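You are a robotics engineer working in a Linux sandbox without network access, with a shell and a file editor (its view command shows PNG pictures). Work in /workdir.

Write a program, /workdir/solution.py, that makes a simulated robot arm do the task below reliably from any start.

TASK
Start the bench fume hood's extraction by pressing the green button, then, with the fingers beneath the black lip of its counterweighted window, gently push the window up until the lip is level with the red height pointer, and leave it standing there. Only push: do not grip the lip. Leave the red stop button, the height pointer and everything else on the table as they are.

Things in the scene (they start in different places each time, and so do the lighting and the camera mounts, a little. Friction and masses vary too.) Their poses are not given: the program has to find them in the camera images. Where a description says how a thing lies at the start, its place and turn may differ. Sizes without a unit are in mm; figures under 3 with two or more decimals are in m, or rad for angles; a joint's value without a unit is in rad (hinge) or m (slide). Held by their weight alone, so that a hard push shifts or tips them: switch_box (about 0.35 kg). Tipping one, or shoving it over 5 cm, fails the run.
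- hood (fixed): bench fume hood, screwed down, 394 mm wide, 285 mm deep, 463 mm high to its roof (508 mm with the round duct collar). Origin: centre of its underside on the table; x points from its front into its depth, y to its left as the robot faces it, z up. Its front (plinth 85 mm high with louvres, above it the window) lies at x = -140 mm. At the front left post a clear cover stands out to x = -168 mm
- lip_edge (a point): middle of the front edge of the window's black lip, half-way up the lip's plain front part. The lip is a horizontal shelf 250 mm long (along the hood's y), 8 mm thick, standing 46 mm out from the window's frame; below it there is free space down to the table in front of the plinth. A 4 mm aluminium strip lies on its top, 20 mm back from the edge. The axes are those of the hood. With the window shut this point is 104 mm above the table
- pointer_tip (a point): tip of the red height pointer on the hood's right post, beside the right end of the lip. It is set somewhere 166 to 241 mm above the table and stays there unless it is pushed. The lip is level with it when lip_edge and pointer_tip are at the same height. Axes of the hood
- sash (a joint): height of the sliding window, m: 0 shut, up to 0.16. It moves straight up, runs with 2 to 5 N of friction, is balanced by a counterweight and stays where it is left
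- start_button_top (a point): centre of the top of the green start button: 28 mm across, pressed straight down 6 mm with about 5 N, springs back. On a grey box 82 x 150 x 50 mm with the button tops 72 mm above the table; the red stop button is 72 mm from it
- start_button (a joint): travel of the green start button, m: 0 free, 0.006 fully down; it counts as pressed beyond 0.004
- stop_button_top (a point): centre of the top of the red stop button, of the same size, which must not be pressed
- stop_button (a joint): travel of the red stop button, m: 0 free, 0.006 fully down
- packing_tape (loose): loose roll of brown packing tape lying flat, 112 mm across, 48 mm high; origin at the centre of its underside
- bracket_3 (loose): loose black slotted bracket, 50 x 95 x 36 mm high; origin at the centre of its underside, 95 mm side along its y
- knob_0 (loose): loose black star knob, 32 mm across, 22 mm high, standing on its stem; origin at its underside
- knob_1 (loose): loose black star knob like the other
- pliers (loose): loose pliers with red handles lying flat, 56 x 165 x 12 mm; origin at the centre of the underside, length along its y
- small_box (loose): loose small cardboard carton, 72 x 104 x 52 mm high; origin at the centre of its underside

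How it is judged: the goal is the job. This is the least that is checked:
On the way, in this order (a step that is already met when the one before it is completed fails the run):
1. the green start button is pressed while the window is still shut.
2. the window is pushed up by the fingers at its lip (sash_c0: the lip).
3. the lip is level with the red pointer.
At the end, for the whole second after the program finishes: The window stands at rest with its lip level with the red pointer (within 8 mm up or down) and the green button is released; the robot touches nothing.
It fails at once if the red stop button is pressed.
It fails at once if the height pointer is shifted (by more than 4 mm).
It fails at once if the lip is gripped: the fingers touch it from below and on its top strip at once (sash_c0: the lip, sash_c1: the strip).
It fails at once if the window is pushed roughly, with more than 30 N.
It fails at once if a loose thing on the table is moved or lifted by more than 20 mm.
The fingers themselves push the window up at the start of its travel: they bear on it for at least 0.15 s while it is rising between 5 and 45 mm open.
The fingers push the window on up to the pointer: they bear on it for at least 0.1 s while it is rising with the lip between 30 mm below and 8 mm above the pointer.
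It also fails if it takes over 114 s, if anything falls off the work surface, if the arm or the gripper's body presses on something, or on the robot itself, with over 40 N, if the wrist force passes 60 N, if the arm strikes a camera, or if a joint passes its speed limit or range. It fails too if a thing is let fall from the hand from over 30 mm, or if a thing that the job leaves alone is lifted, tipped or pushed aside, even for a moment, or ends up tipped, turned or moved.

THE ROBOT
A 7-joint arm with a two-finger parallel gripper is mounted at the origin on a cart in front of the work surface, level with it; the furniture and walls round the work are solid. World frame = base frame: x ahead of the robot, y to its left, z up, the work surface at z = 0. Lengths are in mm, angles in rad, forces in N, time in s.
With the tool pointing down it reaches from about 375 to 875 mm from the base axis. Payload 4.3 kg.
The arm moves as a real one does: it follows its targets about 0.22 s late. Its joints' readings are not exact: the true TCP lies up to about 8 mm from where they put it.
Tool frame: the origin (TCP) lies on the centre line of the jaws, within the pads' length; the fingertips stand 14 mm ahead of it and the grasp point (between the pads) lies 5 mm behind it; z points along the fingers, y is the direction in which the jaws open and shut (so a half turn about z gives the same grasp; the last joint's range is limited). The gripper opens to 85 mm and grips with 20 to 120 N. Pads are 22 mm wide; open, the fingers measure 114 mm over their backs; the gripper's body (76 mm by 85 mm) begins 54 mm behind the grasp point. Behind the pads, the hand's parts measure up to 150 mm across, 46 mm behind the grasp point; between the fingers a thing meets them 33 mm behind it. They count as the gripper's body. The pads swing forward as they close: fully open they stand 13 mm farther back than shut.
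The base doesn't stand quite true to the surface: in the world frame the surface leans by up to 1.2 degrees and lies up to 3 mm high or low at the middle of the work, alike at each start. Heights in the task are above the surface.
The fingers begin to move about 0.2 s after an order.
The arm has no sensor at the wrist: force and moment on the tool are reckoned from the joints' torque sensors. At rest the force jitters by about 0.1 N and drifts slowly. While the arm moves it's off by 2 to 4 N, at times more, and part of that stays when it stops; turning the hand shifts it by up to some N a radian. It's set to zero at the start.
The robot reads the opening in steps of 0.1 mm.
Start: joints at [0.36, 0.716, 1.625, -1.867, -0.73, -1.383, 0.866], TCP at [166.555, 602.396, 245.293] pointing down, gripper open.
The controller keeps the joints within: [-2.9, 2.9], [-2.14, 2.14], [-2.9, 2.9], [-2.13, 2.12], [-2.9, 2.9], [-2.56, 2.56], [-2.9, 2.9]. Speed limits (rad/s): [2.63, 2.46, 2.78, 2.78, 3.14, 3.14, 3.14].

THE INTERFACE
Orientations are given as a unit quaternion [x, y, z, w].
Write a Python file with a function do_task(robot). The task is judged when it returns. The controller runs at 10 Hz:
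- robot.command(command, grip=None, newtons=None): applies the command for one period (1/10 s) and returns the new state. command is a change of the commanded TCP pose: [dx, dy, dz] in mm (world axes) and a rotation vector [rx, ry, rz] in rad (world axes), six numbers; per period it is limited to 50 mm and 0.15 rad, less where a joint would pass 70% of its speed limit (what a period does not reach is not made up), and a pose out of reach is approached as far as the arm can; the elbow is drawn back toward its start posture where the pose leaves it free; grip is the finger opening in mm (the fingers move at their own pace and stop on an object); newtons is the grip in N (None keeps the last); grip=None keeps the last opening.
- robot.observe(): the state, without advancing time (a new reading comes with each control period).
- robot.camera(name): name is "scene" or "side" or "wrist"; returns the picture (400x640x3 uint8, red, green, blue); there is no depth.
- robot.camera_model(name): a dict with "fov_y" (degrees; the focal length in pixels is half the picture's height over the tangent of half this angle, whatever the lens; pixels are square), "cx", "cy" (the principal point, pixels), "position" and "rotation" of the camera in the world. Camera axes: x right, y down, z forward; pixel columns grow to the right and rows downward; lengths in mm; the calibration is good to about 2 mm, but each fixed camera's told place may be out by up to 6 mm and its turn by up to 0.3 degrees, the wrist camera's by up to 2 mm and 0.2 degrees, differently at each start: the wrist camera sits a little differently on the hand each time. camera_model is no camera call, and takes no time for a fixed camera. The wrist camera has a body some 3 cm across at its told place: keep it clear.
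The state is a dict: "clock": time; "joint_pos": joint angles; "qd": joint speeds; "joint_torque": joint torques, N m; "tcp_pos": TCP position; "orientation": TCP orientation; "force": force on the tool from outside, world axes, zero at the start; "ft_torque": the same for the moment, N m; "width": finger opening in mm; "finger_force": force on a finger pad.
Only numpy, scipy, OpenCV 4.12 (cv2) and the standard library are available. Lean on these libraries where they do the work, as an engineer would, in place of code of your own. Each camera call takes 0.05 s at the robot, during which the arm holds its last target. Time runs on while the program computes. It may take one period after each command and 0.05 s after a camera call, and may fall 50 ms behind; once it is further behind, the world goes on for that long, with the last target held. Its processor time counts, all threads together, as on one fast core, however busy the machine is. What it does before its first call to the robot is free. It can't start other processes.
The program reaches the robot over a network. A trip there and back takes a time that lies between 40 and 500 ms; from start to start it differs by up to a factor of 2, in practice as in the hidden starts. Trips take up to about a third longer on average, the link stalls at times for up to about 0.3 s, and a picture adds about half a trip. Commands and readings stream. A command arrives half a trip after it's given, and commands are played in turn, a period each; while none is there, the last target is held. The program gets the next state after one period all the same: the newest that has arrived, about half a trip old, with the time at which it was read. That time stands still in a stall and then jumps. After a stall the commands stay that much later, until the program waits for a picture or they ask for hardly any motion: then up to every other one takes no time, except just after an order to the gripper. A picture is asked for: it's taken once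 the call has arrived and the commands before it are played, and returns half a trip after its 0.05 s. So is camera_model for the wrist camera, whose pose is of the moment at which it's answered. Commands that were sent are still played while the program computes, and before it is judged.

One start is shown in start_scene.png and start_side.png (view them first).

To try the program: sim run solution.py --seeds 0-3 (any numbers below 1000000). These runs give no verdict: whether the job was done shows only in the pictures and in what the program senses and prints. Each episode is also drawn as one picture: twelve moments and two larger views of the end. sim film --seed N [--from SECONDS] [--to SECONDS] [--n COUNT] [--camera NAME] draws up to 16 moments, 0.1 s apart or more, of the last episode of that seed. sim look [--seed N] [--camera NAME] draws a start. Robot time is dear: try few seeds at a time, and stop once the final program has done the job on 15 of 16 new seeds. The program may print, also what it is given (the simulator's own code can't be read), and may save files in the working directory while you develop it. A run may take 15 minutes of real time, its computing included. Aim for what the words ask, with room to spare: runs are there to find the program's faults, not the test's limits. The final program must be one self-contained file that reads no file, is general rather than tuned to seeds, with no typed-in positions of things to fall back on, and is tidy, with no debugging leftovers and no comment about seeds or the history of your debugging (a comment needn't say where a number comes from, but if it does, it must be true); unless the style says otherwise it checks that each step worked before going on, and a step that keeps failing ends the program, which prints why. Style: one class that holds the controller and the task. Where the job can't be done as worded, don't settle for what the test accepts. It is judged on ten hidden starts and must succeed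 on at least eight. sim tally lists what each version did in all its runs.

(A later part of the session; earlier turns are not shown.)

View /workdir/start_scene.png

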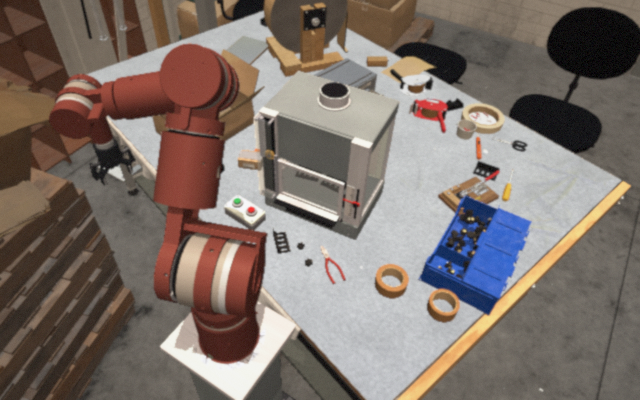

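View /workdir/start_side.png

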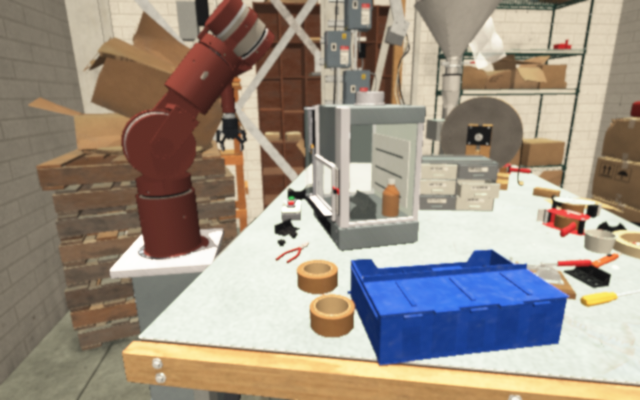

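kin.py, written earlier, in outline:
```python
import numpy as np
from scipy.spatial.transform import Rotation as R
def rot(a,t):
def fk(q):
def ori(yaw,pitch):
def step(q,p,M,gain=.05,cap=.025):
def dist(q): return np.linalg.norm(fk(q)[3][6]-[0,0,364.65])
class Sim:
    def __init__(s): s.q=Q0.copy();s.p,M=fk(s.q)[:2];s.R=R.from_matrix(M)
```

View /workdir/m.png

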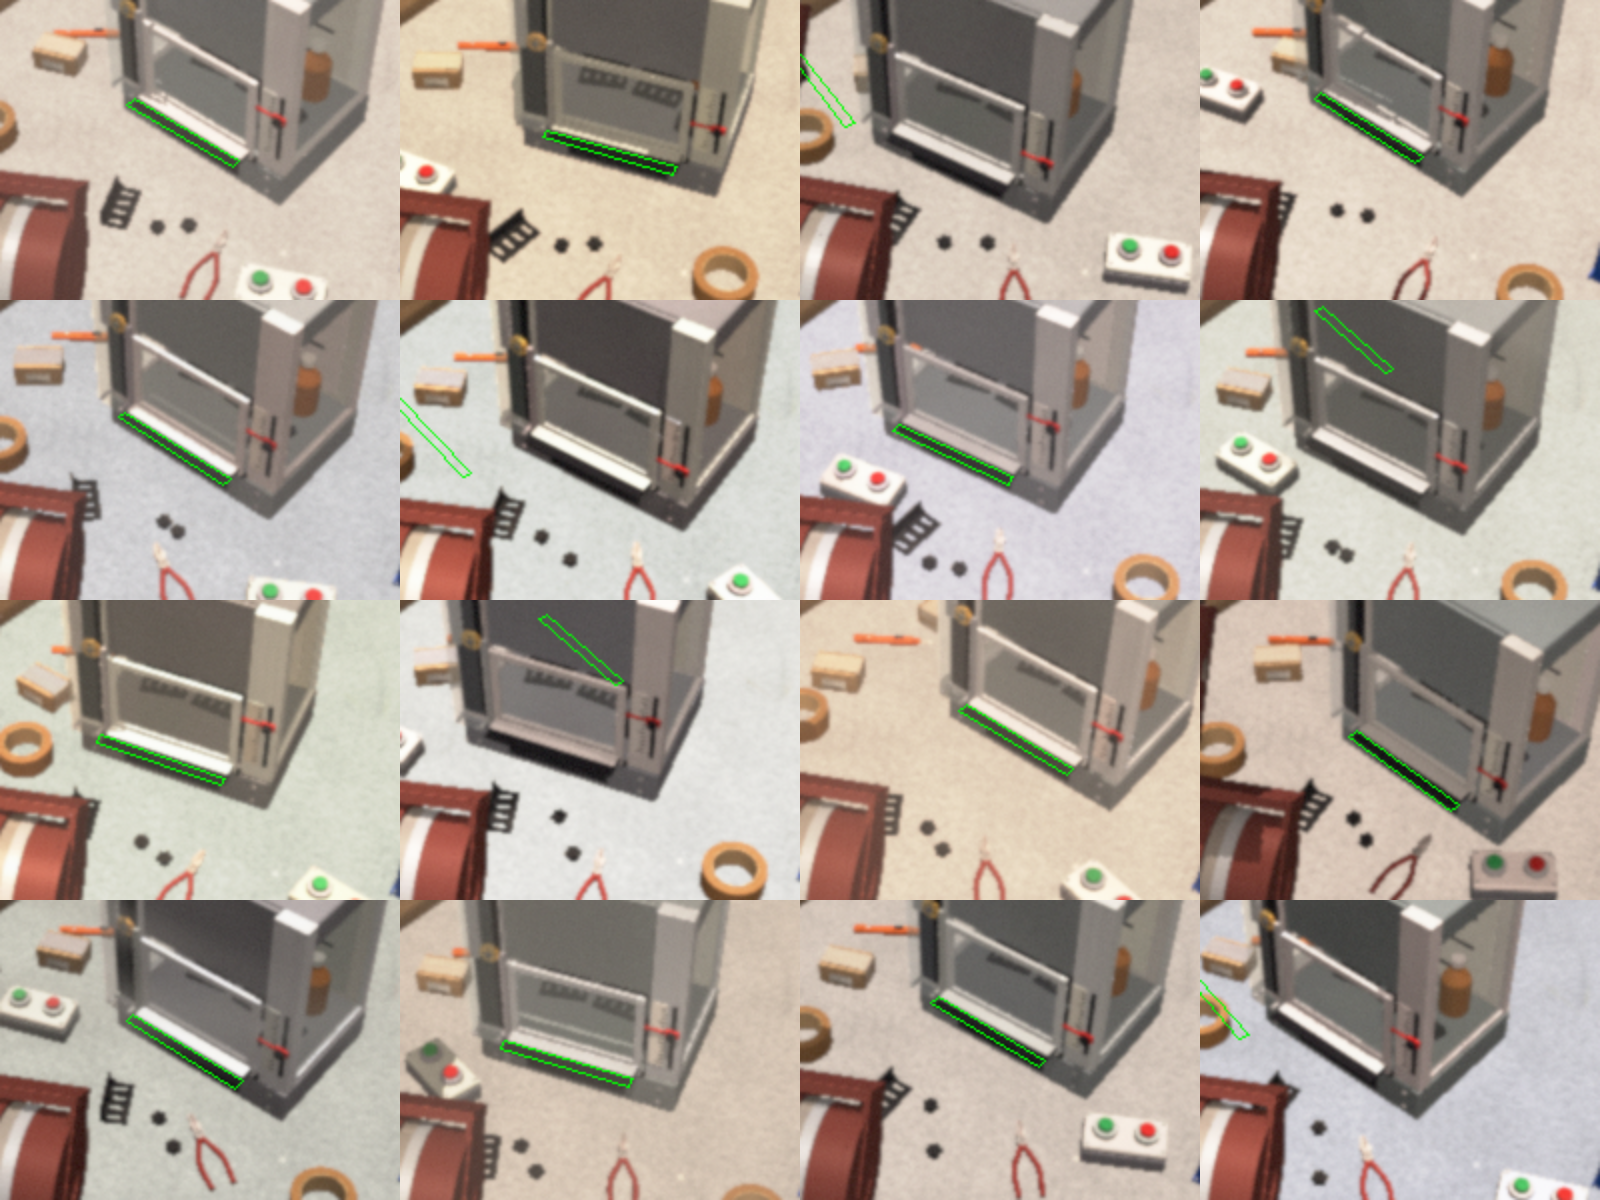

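```bash
cd /workdir; cat > vis.py <<'E'
import numpy as np, cv2
from scipy.ndimage import map_coordinates, gaussian_filter1d
from scipy.optimize import least_squares
from scipy.spatial.transform import Rotation as R
class V:
    def __init__(s,im,m):
        s.im=im;s.o=m['position'];s.M=R.from_quat(m['rotation']).as_matrix();s.f=200/np.tan(np.radians(m['fov_y'])/2);s.c=np.array([m['cx'],m['cy']])
        s.g=im.max(2).astype('f4')
    def proj(s,X):
        c=(X-s.o)@s.M;return c[...,:2]/c[...,2:]*s.f+s.c
    def ray(s,uv):
        d=np.r_[(np.array(uv)-s.c)/s.f,1]@s.M.T;return s.o,d/np.linalg.norm(d)
def tri(rs):
    A=sum(np.eye(3)-np.outer(d,d) for o,d in rs);x=np.linalg.solve(A,sum(o-d*(d@o) for o,d in rs));return x,np.array([np.linalg.norm(np.cross(x-o,d)) for o,d in rs])
def world(l,X): return R.from_euler('ZX',l[3:5]).apply(X)+l[:3]
def local(l,X): return R.from_euler('ZX',l[3:5]).inv().apply(X-l[:3])
E
cat > a9.py <<'E'
from vis import *
import pickle,glob
np.set_printoptions(precision=1,suppress=True,linewidth=170)
L,P=pickle.load(open(sorted(glob.glob('d/g_*'))[-1],'rb'))
W={i:V(P[i][1],P[i][2]) for i in (6,7,8,9,12)}
def T(*a): return tri([W[i].ray(((x+(px+.5)/5-.5),(y+(py+.5)/5-.5))) for i,x,y,px,py in a])
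pts=dict(
 stripR=T((8,270,160,1300-800,768-500),(9,360,90,1322-800,1280-1000)),
 stripL=T((8,60,230,283,765-500),(9,170,140,352,1190-1000)),
 stripLb=T((8,60,230,293,793-500),(9,170,140,370,1227-1000)),
 stripRback=T((8,270,160,1230-800,688-500),(9,360,90,1240-800,1206-1000)),
 lipR=T((8,270,160,1347-800,846-500),(9,360,90,1385-800,1362-1000)),
 lipLback=T((8,60,230,233,655-500),(9,170,140,287,1115-1000)),
 standoff=T((8,60,230,120,875-500),(9,170,140,190,1305-1000)),
 coverR=T((8,60,230,187,888-500),(9,170,140,238,1335-1000)),
 head=T((7,380,40,318,238),(8,360,55,1068-800,262),(9,470,0,295,1588-1500)),
 knob=T((7,380,40,440,265),(8,360,55,1228-800,287),(9,470,0,432,1645-1500)))
a,b=pts['stripL'][0],pts['stripR'][0];y=np.arctan2(-(a-b)[0],(a-b)[1]);l=np.r_[(a+b)/2-20*np.array([np.cos(y),np.sin(y),0])-[0,0,8],y,0];print(l,np.degrees(y))
for k,(x,r) in pts.items(): print(k,x,local(l,x),r)
out=[]
for i in (7,8,9,12):
    im=cv2.resize(W[i].im,None,fx=1.5,fy=1.5,interpolation=cv2.INTER_CUBIC)
    for seg in [[(0,-125,-4),(0,125,-4),(46,125,-4)],[(20,-125,4),(20,125,4)],[(54,-197,-104),(54,197,-104),(54,197,100)],[(26,135,-19),(26,197,-19),(26,197,150)]]:
        cv2.polylines(im,[((W[i].proj(world(l,np.array(seg,float)))+.5)*1.5*8-4).astype('i4')],False,(0,255,0),1,cv2.LINE_AA,3)
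    out.append(im)
cv2.imwrite('m.png',np.vstack([np.hstack(out[:2]),np.hstack(out[2:])])[...,::-1])
E
python3 a9.py
```

View /workdir/m.png

```text
[538.5  32.  105.9  -0.2   0. ] -11.147674164774475
stripR [534.7 -90.8 112.7] [  20.  -121.2    6.7] [0.4 0.4]
stripL [581.6 147.1 115.2] [ 20.  121.2   9.3] [1. 1.]
stripLb [577.7 147.4 113.5] [ 16.1 120.8   7.5] [1.4 1.4]
stripRback [557.4 -92.3 115. ] [  42.5 -118.3    9.1] [1.2 1.2]
lipR [515.5 -87.  108.3] [   0.5 -121.2    2.4] [0.7 0.7]
lipLback [600.1 143.4 112.5] [ 38.9 121.2   6.5] [3.1 3.1]
standoff [581.8 166.2 105.8] [ 16.5 140.   -0.1] [1.4 1.4]
coverR [580.1 159.7  99.4] [ 16.1 133.4  -6.5] [0.9 0.9]
head [ 557.3 -108.1  226.5] [  45.5 -133.8  120.5] [0.6 1.3 0.8]
knob [ 539.7 -148.   226.2] [  36.  -176.4  120.3] [1.  1.4 0.5]
```

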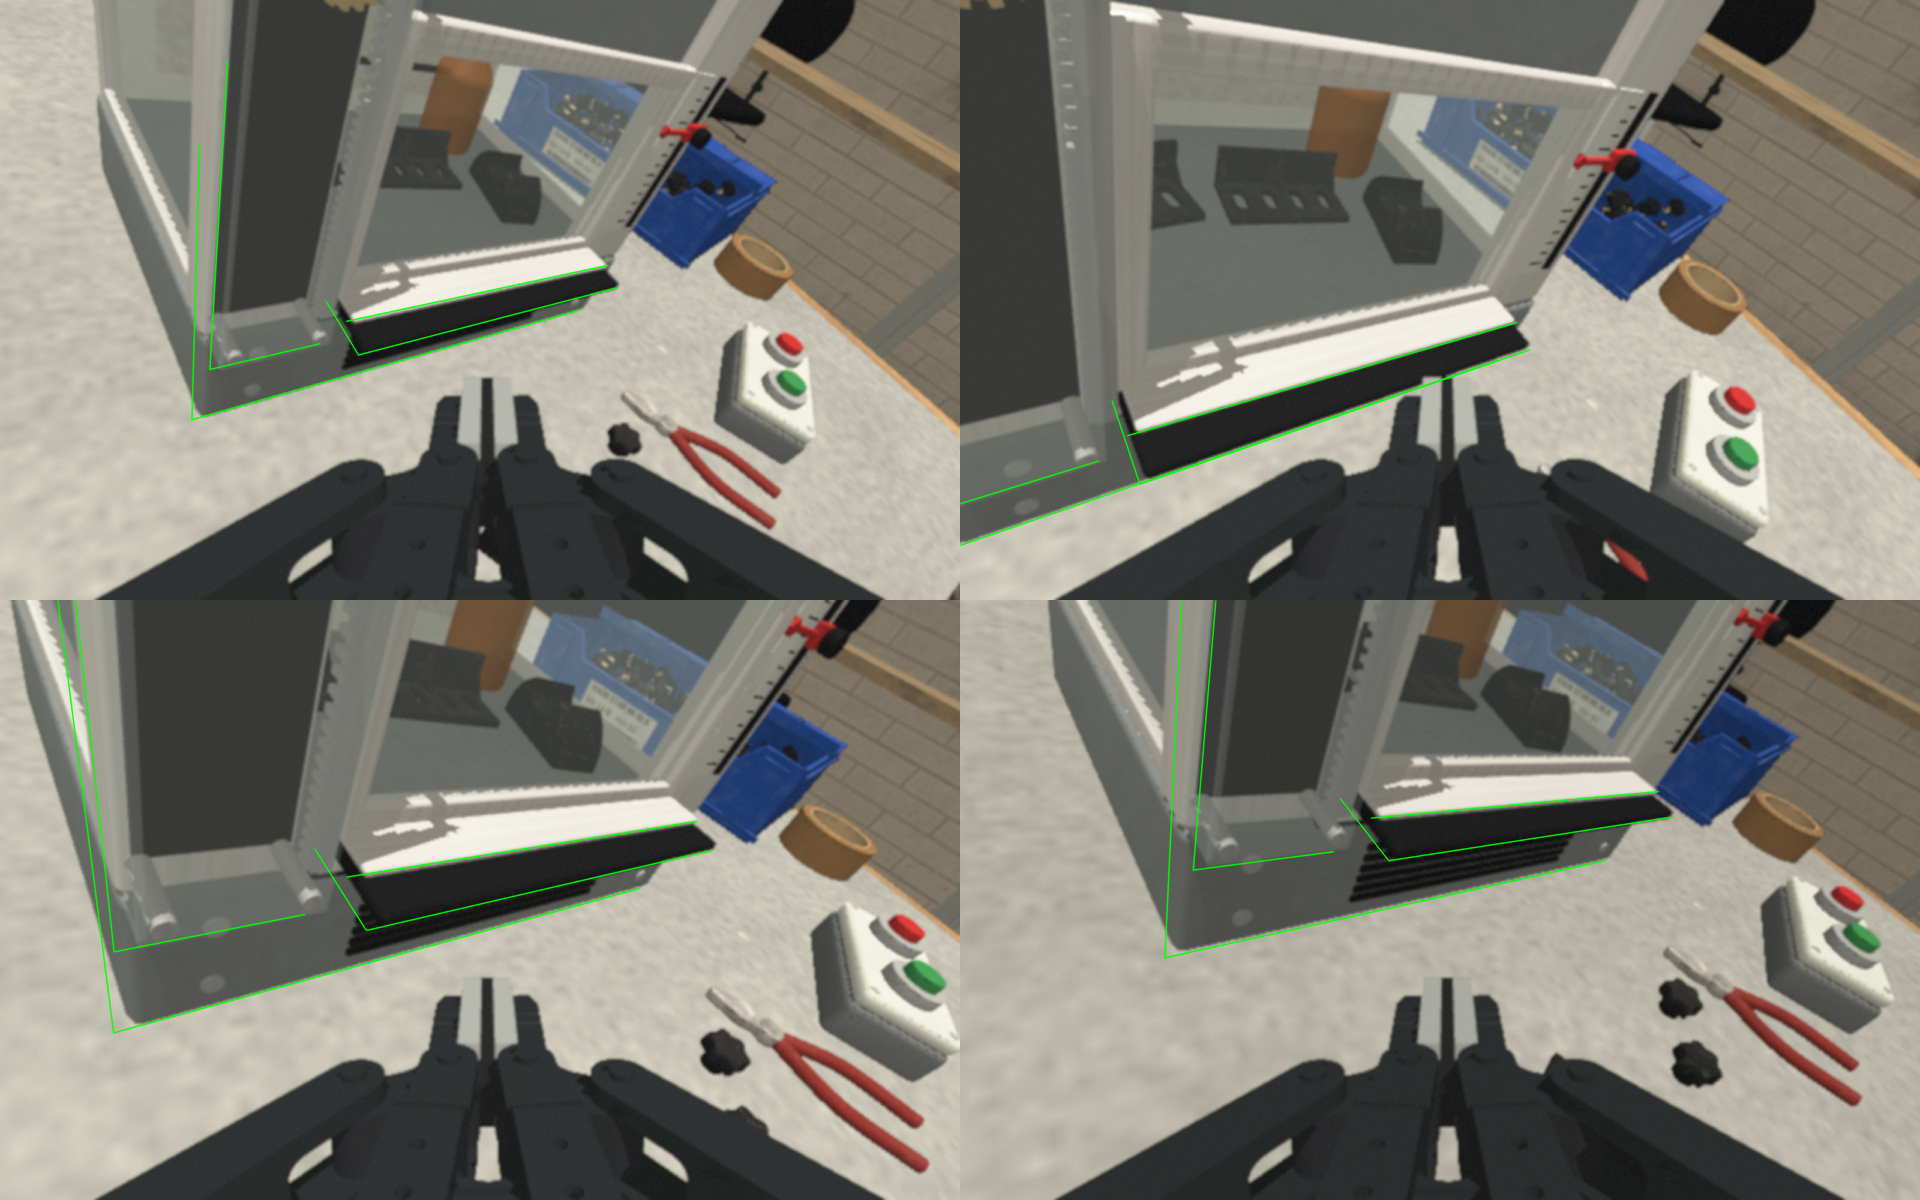

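```bash
cd /workdir; cat > a10.py <<'E'
from vis import *
import pickle,glob,itertools
np.set_printoptions(precision=2,suppress=True,linewidth=170)
L,P=pickle.load(open(sorted(glob.glob('d/g_*'))[-1],'rb'))
for ids in [(7,8,9,12),(1,2,3,4)]:
  W=[V(P[i][1],P[i][2]) for i in ids];sift=cv2.SIFT_create(contrastThreshold=.008)
  mask=np.full((400,640),255,'u1');cv2.fillPoly(mask,[np.array([(0,400),(230,295),(280,240),(370,240),(420,295),(640,400)])],0)
  F=[sift.detectAndCompute(cv2.cvtColor(w.im,cv2.COLOR_RGB2GRAY),mask) for w in W];M=[]
  for a,b in itertools.combinations(range(4),2):
    n=0
    for m1,m2 in cv2.BFMatcher().knnMatch(F[a][1],F[b][1],k=2):
        if m1.distance<.7*m2.distance:
            u,v=F[a][0][m1.queryIdx].pt,F[b][0][m1.trainIdx].pt;x,r=tri([W[a].ray(u),W[b].ray(v)])
            if r.max()/np.linalg.norm(x-W[a].o)<.012:M.append((a,b,*u,*v));n+=1
    print(a,b,n,end='; ')
  M=np.array(M);ia,ib=M[:,0].astype(int),M[:,1].astype(int)
  def res(x,wf):
    c=x[:24].reshape(4,6);O=np.array([w.o for w in W])+c[:,:3];Rs=R.from_rotvec(np.radians(c[:,3:])).as_matrix()@np.array([w.M for w in W]);f=W[0].f*(1+x[24]/100)
    def d(i,uv):
        p=(uv-.25-W[0].c)/f;p=p*(1+x[25]*(p**2).sum(1))[:,None];v=np.einsum('nij,nj->ni',Rs[i],np.c_[p,np.ones(len(p))]);return v/np.linalg.norm(v,axis=1)[:,None]
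    da,db=d(ia,M[:,2:4]),d(ib,M[:,4:]);t=O[ia]-O[ib];na,nb=np.cross(t,da),np.cross(t,db)
    e=(na*db).sum(1)/np.sqrt((na**2).sum(1)+(nb**2).sum(1))*f
    return np.r_[e/.3,(c/[3,3,3,.4,.4,.4]).ravel(),x[24]*wf,x[25]*wf*20]
  print('\nmedian px before',np.median(np.abs(res(np.zeros(26),1)[:len(M)]))*.3)
  for wf in (100,.2):
    r=least_squares(res,np.zeros(26),args=(wf,),loss='soft_l1');print(r.x[:24].reshape(4,6),r.x[24:],np.median(np.abs(r.fun[:len(M)]))*.3)
E
python3 a10.py
```

```text
0 1 480; 0 2 315; 0 3 356; 1 2 157; 1 3 121; 2 3 508; 
median px before 0.6304855669024626
[[-0.13 -0.3   0.37 -0.07 -0.12 -0.01]
 [-0.31 -0.88 -0.74 -0.06  0.07 -0.09]
 [ 0.47  1.47  0.17  0.14 -0.03  0.06]
 [-0.03 -0.18  0.18 -0.06  0.08  0.03]] [-0. -0.] 0.10956309911409624
[[ 0.17 -0.35 -0.06  0.01 -0.02  0.  ]
 [ 0.07 -0.16  0.12 -0.01  0.02  0.  ]
 [-0.1   0.23  0.33 -0.01  0.   -0.01]
 [-0.14  0.27 -0.4   0.   -0.01  0.  ]] [-99.94  -0.  ] 0.014672740720906451
0 1 219; 0 2 263; 0 3 205; 1 2 231; 1 3 236; 2 3 222; 
median px before 0.6035773058887682
[[-0.12  0.65 -0.31  0.05 -0.03  0.03]
 [-0.15 -0.53  0.56 -0.06  0.03 -0.04]
 [-0.18 -0.24 -0.02 -0.01 -0.03 -0.03]
 [ 0.46  0.12 -0.21  0.02  0.04  0.05]] [-0. -0.] 0.09528312498266332
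[[-0.  0. -0.  0.  0. -0.]
 [ 0.  0. -0.  0. -0.  0.]
 [-0.  0.  0. -0.  0.  0.]
 [ 0. -0.  0. -0.  0.  0.]] [-100.   -0.] 1.4657026716973811e-05
```

```bash
cd /workdir; cat > a11.py <<'E'
from kin import *
np.set_printoptions(precision=2,suppress=True,linewidth=190)
def hand(h,p):
    z=np.array([np.cos(h)*np.cos(p),-np.sin(h)*np.cos(p),-np.sin(p)]);x=np.cross(z,[0,1,0]);x/=np.linalg.norm(x)
    return np.c_[x,np.cross(z,x),z]
def box(x,y,z0,z1): return np.array([(a,b,c) for a in np.linspace(-x,x,5) for b in np.linspace(-y,y,5) for c in np.linspace(z0,z1,5)])
t=np.linspace(0,2*np.pi,24)
def link(a,b,w): return np.array([(x,s*(a[0]+f*(b[0]-a[0])+7*np.cos(u)),a[1]+f*(b[1]-a[1])+7*np.sin(u)) for x in(-w,w) for s in(-1,1) for f in np.linspace(0,1,6) for u in t[::2]])
parts=dict(pad=box(11,7,-37,0),spring=link((7,-44),(13,-100),19.5),coupler=link((25,-51),(55,-88),13.5),body=np.array([(38*np.cos(u),43*np.sin(u),z) for u in t for z in np.arange(-260,-72,11)]),cam=box(17,17,-159,-125)+[76,0,0])
def bd(X,lo,hi): return np.linalg.norm(np.maximum(0,np.maximum(np.array(lo)-X,X-np.array(hi))),axis=1).min()
for p in (24,32,36):
 for h in (42,48,54,58):
  M=hand(D(h),D(p));top=np.array([12,110,0.]);s=np.tan(D(p))/np.cos(D(h));top[2]=-4-12*s;tip=top-11*M[:,0]
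  o=''
  for k,v in parts.items():
    X=v@M.T+tip;o+=' %s lip %.0f cov %.0f z %.0f |'%(k,bd(X,(0,-125,-4),(46,125,8)),min(bd(X,(22,132,-25),(300,197,400)),bd(X,(46,-197,-104),(300,197,400))),X[:,2].min()+104-4)
  X=np.vstack(list(parts.values()))@M.T+tip
  print(p,h,'slope %.0f'%np.degrees(np.arctan(s)),o,'z over box %.0f'%(X[X[:,0]<-30][:,2].min()+100))
E
python3 a11.py
```

```text
24 42 slope 31  pad lip 1 cov 17 z 68 | spring lip 13 cov 26 z 75 | coupler lip 30 cov 24 z 77 | body lip 51 cov 35 z 74 | cam lip 107 cov 44 z 175 | z over box 74
24 48 slope 34  pad lip 0 cov 16 z 67 | spring lip 12 cov 23 z 74 | coupler lip 27 cov 20 z 75 | body lip 50 cov 29 z 73 | cam lip 106 cov 33 z 172 | z over box 73
24 54 slope 37  pad lip 0 cov 15 z 66 | spring lip 11 cov 19 z 73 | coupler lip 25 cov 16 z 73 | body lip 50 cov 22 z 72 | cam lip 106 cov 24 z 168 | z over box 72
24 58 slope 40  pad lip 1 cov 15 z 66 | spring lip 11 cov 16 z 73 | coupler lip 24 cov 13 z 71 | body lip 49 cov 17 z 71 | cam lip 106 cov 20 z 165 | z over box 71
32 42 slope 40  pad lip 0 cov 17 z 67 | spring lip 11 cov 24 z 79 | coupler lip 27 cov 24 z 81 | body lip 49 cov 32 z 83 | cam lip 105 cov 29 z 183 | z over box 82
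32 48 slope 43  pad lip 0 cov 16 z 66 | spring lip 9 cov 21 z 78 | coupler lip 25 cov 21 z 78 | body lip 48 cov 26 z 82 | cam lip 104 cov 18 z 179 | z over box 82
32 54 slope 47  pad lip 1 cov 15 z 65 | spring lip 8 cov 18 z 77 | coupler lip 22 cov 17 z 76 | body lip 47 cov 20 z 81 | cam lip 104 cov 10 z 174 | z over box 81
32 58 slope 50  pad lip 1 cov 15 z 64 | spring lip 8 cov 16 z 76 | coupler lip 20 cov 15 z 74 | body lip 47 cov 16 z 79 | cam lip 103 cov 5 z 170 | z over box 79
36 42 slope 44  pad lip 0 cov 17 z 66 | spring lip 9 cov 23 z 81 | coupler lip 25 cov 24 z 82 | body lip 47 cov 30 z 88 | cam lip 104 cov 21 z 186 | z over box 83
36 48 slope 47  pad lip 1 cov 16 z 65 | spring lip 7 cov 20 z 80 | coupler lip 23 cov 21 z 80 | body lip 47 cov 25 z 86 | cam lip 103 cov 11 z 181 | z over box 86
36 54 slope 51  pad lip 0 cov 16 z 64 | spring lip 6 cov 17 z 79 | coupler lip 20 cov 18 z 78 | body lip 46 cov 19 z 85 | cam lip 102 cov 3 z 176 | z over box 85
36 58 slope 54  pad lip 2 cov 15 z 63 | spring lip 6 cov 15 z 78 | coupler lip 18 cov 16 z 76 | body lip 45 cov 15 z 84 | cam lip 101 cov 0 z 172 | z over box 84
```

```bash
cd /workdir; python3 - <<'E'
s=open('a11.py').read();s=s[:s.index('for p in (24')]
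s+='''
def place(h,p,roll,d,y):
    M=(ori(-h,p)*R.from_rotvec([0,0,-roll])).as_matrix()
    tip=np.array([d,y,0.])-11*M[:,0]
    X=np.array([(11,b,c) for b in np.linspace(-7,7,15) for c in np.linspace(-37,0,75)])@M.T+tip
    k=(X[:,0]>=0)&(X[:,1]<=125);i=np.argmax(np.where(k,X[:,2],-99));tip[2]-=X[i,2]+4
    return M,tip,X[i]
if __name__=='__main__':
 for p,roll in ((30,20),(33,20),(33,26)):
  for h in (42,50,58):
   for d,y in ((11,108),(15,104)):
    M,tip,c=place(D(h),D(p),D(roll),d,y);o=''
    for k,v in list(parts.items())[1:]:
     X=v@M.T+tip;o+=' %s lip %.0f cov %.0f |'%(k,bd(X,(0,-125,-4),(46,125,8)),min(bd(X,(22,132,-25),(300,197,400)),bd(X,(46,-197,-104),(300,197,400))))
    X=np.vstack(list(parts.values()))@M.T+tip
    print(p,roll,h,d,y,tip,c[:2],o,'z over box %.0f'%(X[X[:,0]<-30][:,2].min()+100))
'''
open('a11.py','w').write(s)
E
python3 a11.py
cat > a12.py <<'E'
from kin import *
import itertools
from multiprocessing import Pool
np.set_printoptions(precision=2,suppress=True,linewidth=190)
def f(a):
    x,y,yaw=a;Z=R.from_rotvec([0,0,D(yaw)]);o=np.array([x,y,104.])
    for h in range(42,59):
        Rr=Z*ori(D(-h),D(32))*R.from_rotvec([0,0,-D(22)]);w=o+Z.apply([5,110,-20])-Rr.apply([0,0,373])
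        if np.linalg.norm(w-[0,0,365])>500:break
    s=Sim();s.go([240,400,250],ori(D(55),D(90)),show=False,v=18)
    s.go([330,300,250],ori(D(0),D(80)),show=False)
    e=sp=0;El=[];Q=[]
    for t in [(-110,190,110),(-35,135,120),(-110,170,20),(-25,128,-15),(5,110,-28),(5,110,120),(-30,135,115)]:
        a,b=s.go(o+Z.apply(t)-Rr.apply([0,0,14]),Rr,v=15,w=.06,show=False);e=max(e,a);sp=max(sp,b);El.append(fk(s.q)[3][3]);Q.append(s.q)
    El=np.array(El);Q=np.array(Q)
    return f'{x,y,yaw} h {h} err {e:.1f} sp {sp:.2f} elbow ymax {El[np.argmax(El[:,1])].round()} xmax {El[np.argmax(El[:,0])].round()} q {Q[4]} q7max {Q[:,6].max():.2f}'
for r in Pool(4).map(f,list(itertools.product((455,490,530,595),(-30,35,105),(-12,0,12)))):print(r)
E
OMP_NUM_THREADS=1 python3 a12.py
```

```text
30 20 42 11 108 [  4.64 108.66 -21.77] [  0.14 122.84]  spring lip 11 cov 25 | coupler lip 27 cov 24 | body lip 49 cov 34 | cam lip 105 cov 36 | z over box 81
30 20 42 15 104 [  8.64 104.66 -24.97] [  0.13 123.71]  spring lip 5 cov 21 | coupler lip 22 cov 20 | body lip 43 cov 30 | cam lip 99 cov 32 | z over box 78
30 20 50 11 108 [  4.8  109.54 -23.11] [  0.25 123.73]  spring lip 10 cov 21 | coupler lip 27 cov 17 | body lip 48 cov 24 | cam lip 104 cov 24 | z over box 80
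30 20 50 15 104 [  8.8  105.54 -26.86] [  0.08 124.71]  spring lip 4 cov 17 | coupler lip 22 cov 13 | body lip 42 cov 20 | cam lip 98 cov 20 | z over box 76
30 20 58 11 108 [  5.07 110.39 -24.45] [  0.44 124.89]  spring lip 8 cov 16 | coupler lip 24 cov 7 | body lip 47 cov 14 | cam lip 103 cov 12 | z over box 79
30 20 58 15 104 [  9.07 106.39 -28.29] [  0.05 124.38]  spring lip 2 cov 12 | coupler lip 19 cov 2 | body lip 41 cov 10 | cam lip 97 cov 8 | z over box 75
33 20 42 11 108 [  4.3  108.97 -22.94] [  0.05 124.18]  spring lip 10 cov 24 | coupler lip 26 cov 24 | body lip 48 cov 32 | cam lip 104 cov 31 | z over box 83
33 20 42 15 104 [  8.3  104.97 -26.48] [  0.   123.83]  spring lip 3 cov 20 | coupler lip 21 cov 20 | body lip 42 cov 28 | cam lip 98 cov 27 | z over box 81
33 20 50 11 108 [  4.5  109.89 -24.35] [  0.07 123.95]  spring lip 9 cov 20 | coupler lip 26 cov 16 | body lip 47 cov 23 | cam lip 103 cov 20 | z over box 82
33 20 50 15 104 [  8.5  105.89 -28.43] [  0.03 124.77]  spring lip 2 cov 16 | coupler lip 21 cov 12 | body lip 40 cov 19 | cam lip 96 cov 16 | z over box 79
33 20 58 11 108 [  4.83 110.78 -25.48] [  0.08 123.7 ]  spring lip 7 cov 15 | coupler lip 24 cov 6 | body lip 46 cov 13 | cam lip 102 cov 9 | z over box 82
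33 20 58 15 104 [  8.83 106.78 -29.85] [  0.05 124.38]  spring lip 1 cov 11 | coupler lip 19 cov 1 | body lip 40 cov 9 | cam lip 96 cov 5 | z over box 78
33 26 42 11 108 [  3.77 108.02 -21.9 ] [  0.01 120.32]  spring lip 10 cov 25 | coupler lip 27 cov 25 | body lip 48 cov 33 | cam lip 104 cov 28 | z over box 82
33 26 42 15 104 [  7.77 104.02 -25.38] [  0.02 113.86]  spring lip 4 cov 21 | coupler lip 22 cov 21 | body lip 42 cov 29 | cam lip 98 cov 24 | z over box 82
33 26 50 11 108 [  3.84 109.03 -23.54] [  0.21 123.66]  spring lip 9 cov 20 | coupler lip 25 cov 18 | body lip 47 cov 24 | cam lip 103 cov 16 | z over box 84
33 26 50 15 104 [  7.84 105.03 -27.62] [  0.17 124.47]  spring lip 2 cov 16 | coupler lip 20 cov 14 | body lip 41 cov 20 | cam lip 97 cov 12 | z over box 80
33 26 58 11 108 [  4.06 110.01 -25.19] [  0.14 123.68]  spring lip 7 cov 15 | coupler lip 23 cov 9 | body lip 46 cov 14 | cam lip 102 cov 4 | z over box 82
33 26 58 15 104 [  8.06 106.01 -29.64] [  0.17 124.34]  spring lip 0 cov 11 | coupler lip 18 cov 5 | body lip 40 cov 10 | cam lip 96 cov 0 | z over box 78
(455, -30, -12) h 51 err 0.0 sp 0.73 elbow ymax [122. 415. 623.] xmax [122. 415. 623.] q [ 1.03  1.02 -0.25 -2.05 -1.01 -0.86  2.54] q7max 2.54
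(455, -30, 0) h 58 err 0.0 sp 0.67 elbow ymax [  0. 470. 547.] xmax [  0. 470. 547.] q [ 1.33  1.19 -0.56 -2.08 -0.76 -0.56  2.37] q7max 2.37
(455, -30, 12) h 58 err 0.0 sp 1.18 elbow ymax [-160.  478.  344.] xmax [-160.  478.  344.] q [ 1.67  1.61 -0.93 -2.04  0.51 -0.28  1.21] q7max 1.48
(455, 35, -12) h 42 err 0.0 sp 0.80 elbow ymax [102. 411. 639.] xmax [102. 411. 639.] q [ 1.06  0.98 -0.16 -2.08 -1.13 -0.93  2.59] q7max 2.59
(455, 35, 0) h 56 err 0.0 sp 0.78 elbow ymax [ 54. 431. 620.] xmax [ 54. 431. 620.] q [ 1.19  1.02 -0.26 -2.04 -0.96 -0.87  2.52] q7max 2.52
(455, 35, 12) h 58 err 0.0 sp 0.97 elbow ymax [-144.  473.  464.] xmax [-144.  473.  464.] q [ 1.64  1.37 -0.74 -2.07 -0.39 -0.38  2.06] q7max 2.11
(455, 105, -12) h 42 err 0.0 sp 0.81 elbow ymax [148. 358. 687.] xmax [231. 338. 660.] q [ 0.7   0.93  0.43 -2.05 -1.23 -1.4   2.67] q7max 2.67
(455, 105, 0) h 45 err 0.0 sp 0.88 elbow ymax [ 31. 426. 633.] xmax [ 31. 426. 633.] q [ 1.24  0.99 -0.19 -2.06 -1.11 -0.9   2.57] q7max 2.57
(455, 105, 12) h 58 err 0.0 sp 0.85 elbow ymax [-37. 443. 604.] xmax [-37. 443. 604.] q [ 1.4   1.06 -0.35 -2.03 -0.92 -0.79  2.48] q7max 2.48
(490, -30, -12) h 47 err 0.0 sp 0.73 elbow ymax [130. 418. 614.] xmax [130. 418. 614.] q [ 1.01  1.04 -0.3  -2.04 -1.11 -0.8   2.54] q7max 2.54
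(490, -30, 0) h 58 err 0.0 sp 0.68 elbow ymax [ 52. 459. 566.] xmax [ 52. 459. 566.] q [ 1.22  1.15 -0.5  -2.04 -0.9  -0.62  2.42] q7max 2.42
(490, -30, 12) h 58 err 0.0 sp 1.08 elbow ymax [-117.  491.  360.] xmax [-117.  491.  360.] q [ 1.58  1.58 -0.91 -2.02  0.3  -0.22  1.37] q7max 1.56
(490, 35, -12) h 42 err 0.0 sp 0.78 elbow ymax [154. 389. 646.] xmax [154. 389. 646.] q [ 0.93  0.96 -0.06 -2.04 -1.21 -1.01  2.58] q7max 2.58
(490, 35, 0) h 52 err 0.0 sp 0.77 elbow ymax [ 56. 439. 606.] xmax [ 56. 439. 606.] q [ 1.19  1.06 -0.34 -2.03 -1.05 -0.78  2.51] q7max 2.51
(490, 35, 12) h 58 err 0.0 sp 0.86 elbow ymax [-99. 482. 476.] xmax [-99. 482. 476.] q [ 1.55  1.34 -0.73 -2.04 -0.57 -0.38  2.16] q7max 2.17
(490, 105, -12) h 42 err 0.0 sp 0.78 elbow ymax [193. 344. 679.] xmax [280. 308. 649.] q [ 0.56  0.95  0.55 -2.03 -1.31 -1.5   2.64] q7max 2.65
(490, 105, 0) h 42 err 0.0 sp 0.86 elbow ymax [ 40. 432. 623.] xmax [ 40. 432. 623.] q [ 1.22  1.02 -0.26 -2.05 -1.2  -0.83  2.57] q7max 2.57
(490, 105, 12) h 56 err 0.0 sp 0.83 elbow ymax [-15. 447. 598.] xmax [-15. 447. 598.] q [ 1.35  1.08 -0.37 -2.02 -1.01 -0.75  2.48] q7max 2.48
(530, -30, -12) h 42 err 0.0 sp 0.73 elbow ymax [137. 424. 600.] xmax [137. 424. 600.] q [ 1.01  1.07 -0.39 -2.03 -1.23 -0.7   2.55] q7max 2.55
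(530, -30, 0) h 56 err 0.0 sp 0.68 elbow ymax [ 92. 450. 573.] xmax [ 92. 450. 573.] q [ 1.13  1.13 -0.48 -2.01 -1.04 -0.64  2.46] q7max 2.46
(530, -30, 12) h 58 err 0.0 sp 0.95 elbow ymax [-69. 499. 374.] xmax [-69. 499. 374.] q [ 1.49  1.55 -0.9  -2.    0.04 -0.18  1.56] q7max 1.69
(530, 35, -12) h 42 err 0.0 sp 0.75 elbow ymax [136. 357. 694.] xmax [230. 342. 655.] q [ 0.71  0.94  0.14 -2.02 -1.33 -1.16  2.58] q7max 2.58
(530, 35, 0) h 47 err 0.0 sp 0.76 elbow ymax [ 56. 451. 583.] xmax [ 56. 451. 583.] q [ 1.2   1.11 -0.46 -2.03 -1.16 -0.64  2.52] q7max 2.52
(530, 35, 12) h 58 err 0.0 sp 0.74 elbow ymax [-39. 484. 501.] xmax [-39. 484. 501.] q [ 1.42  1.29 -0.69 -2.02 -0.81 -0.41  2.3 ] q7max 2.30
(530, 105, -12) h 42 err 0.0 sp 0.75 elbow ymax [106. 344. 717.] xmax [332. 271. 631.] q [ 0.42  1.    0.68 -1.98 -1.4  -1.61  2.59] q7max 2.62
(530, 105, 0) h 42 err 0.0 sp 0.84 elbow ymax [104. 413. 635.] xmax [104. 413. 635.] q [ 1.06  0.99 -0.15 -2.02 -1.31 -0.92  2.56] q7max 2.56
(530, 105, 12) h 52 err 0.0 sp 0.82 elbow ymax [ -9. 457. 577.] xmax [ -9. 457. 577.] q [ 1.35  1.12 -0.48 -2.01 -1.12 -0.63  2.49] q7max 2.49
(595, -30, -12) h 42 err 0.0 sp 0.69 elbow ymax [159. 352. 689.] xmax [275. 314. 648.] q [ 0.58  0.96  0.06 -1.99 -1.47 -1.07  2.54] q7max 2.54
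(595, -30, 0) h 47 err 0.0 sp 0.67 elbow ymax [ 97. 469. 522.] xmax [ 97. 469. 522.] q [ 1.14  1.25 -0.69 -1.99 -1.3  -0.37  2.58] q7max 2.58
(595, -30, 12) h 58 err 0.0 sp 0.75 elbow ymax [  3. 504. 388.] xmax [  3. 504. 388.] q [ 1.34  1.52 -0.9  -1.93 -0.28 -0.16  1.77] q7max 1.96
(595, 35, -12) h 42 err 0.0 sp 0.69 elbow ymax [127. 330. 724.] xmax [354. 233. 638.] q [ 0.32  0.98  0.57 -1.98 -1.52 -1.49  2.51] q7max 2.55
(595, 35, 0) h 42 err 0.0 sp 0.77 elbow ymax [ 79. 438. 602.] xmax [119. 435. 591.] q [ 1.06  1.09 -0.44 -2.   -1.43 -0.64  2.59] q7max 2.59
(595, 35, 12) h 54 err 0.0 sp 0.67 elbow ymax [ 13. 489. 488.] xmax [ 13. 489. 488.] q [ 1.32  1.32 -0.75 -1.98 -1.07 -0.31  2.43] q7max 2.43
(595, 105, -12) h 42 err 0.0 sp 0.69 elbow ymax [145. 346. 701.] xmax [375. 236. 605.] q [ 0.31  1.06  0.75 -1.87 -1.51 -1.68  2.47] q7max 2.53
(595, 105, 0) h 42 err 0.0 sp 0.79 elbow ymax [117. 365. 693.] xmax [238. 340. 652.] q [ 0.69  0.95  0.2  -1.99 -1.51 -1.18  2.52] q7max 2.52
(595, 105, 12) h 45 err 0.0 sp 0.79 elbow ymax [ 11. 474. 538.] xmax [ 11. 474. 538.] q [ 1.31  1.21 -0.65 -2.   -1.42 -0.41  2.65] q7max 2.65
```

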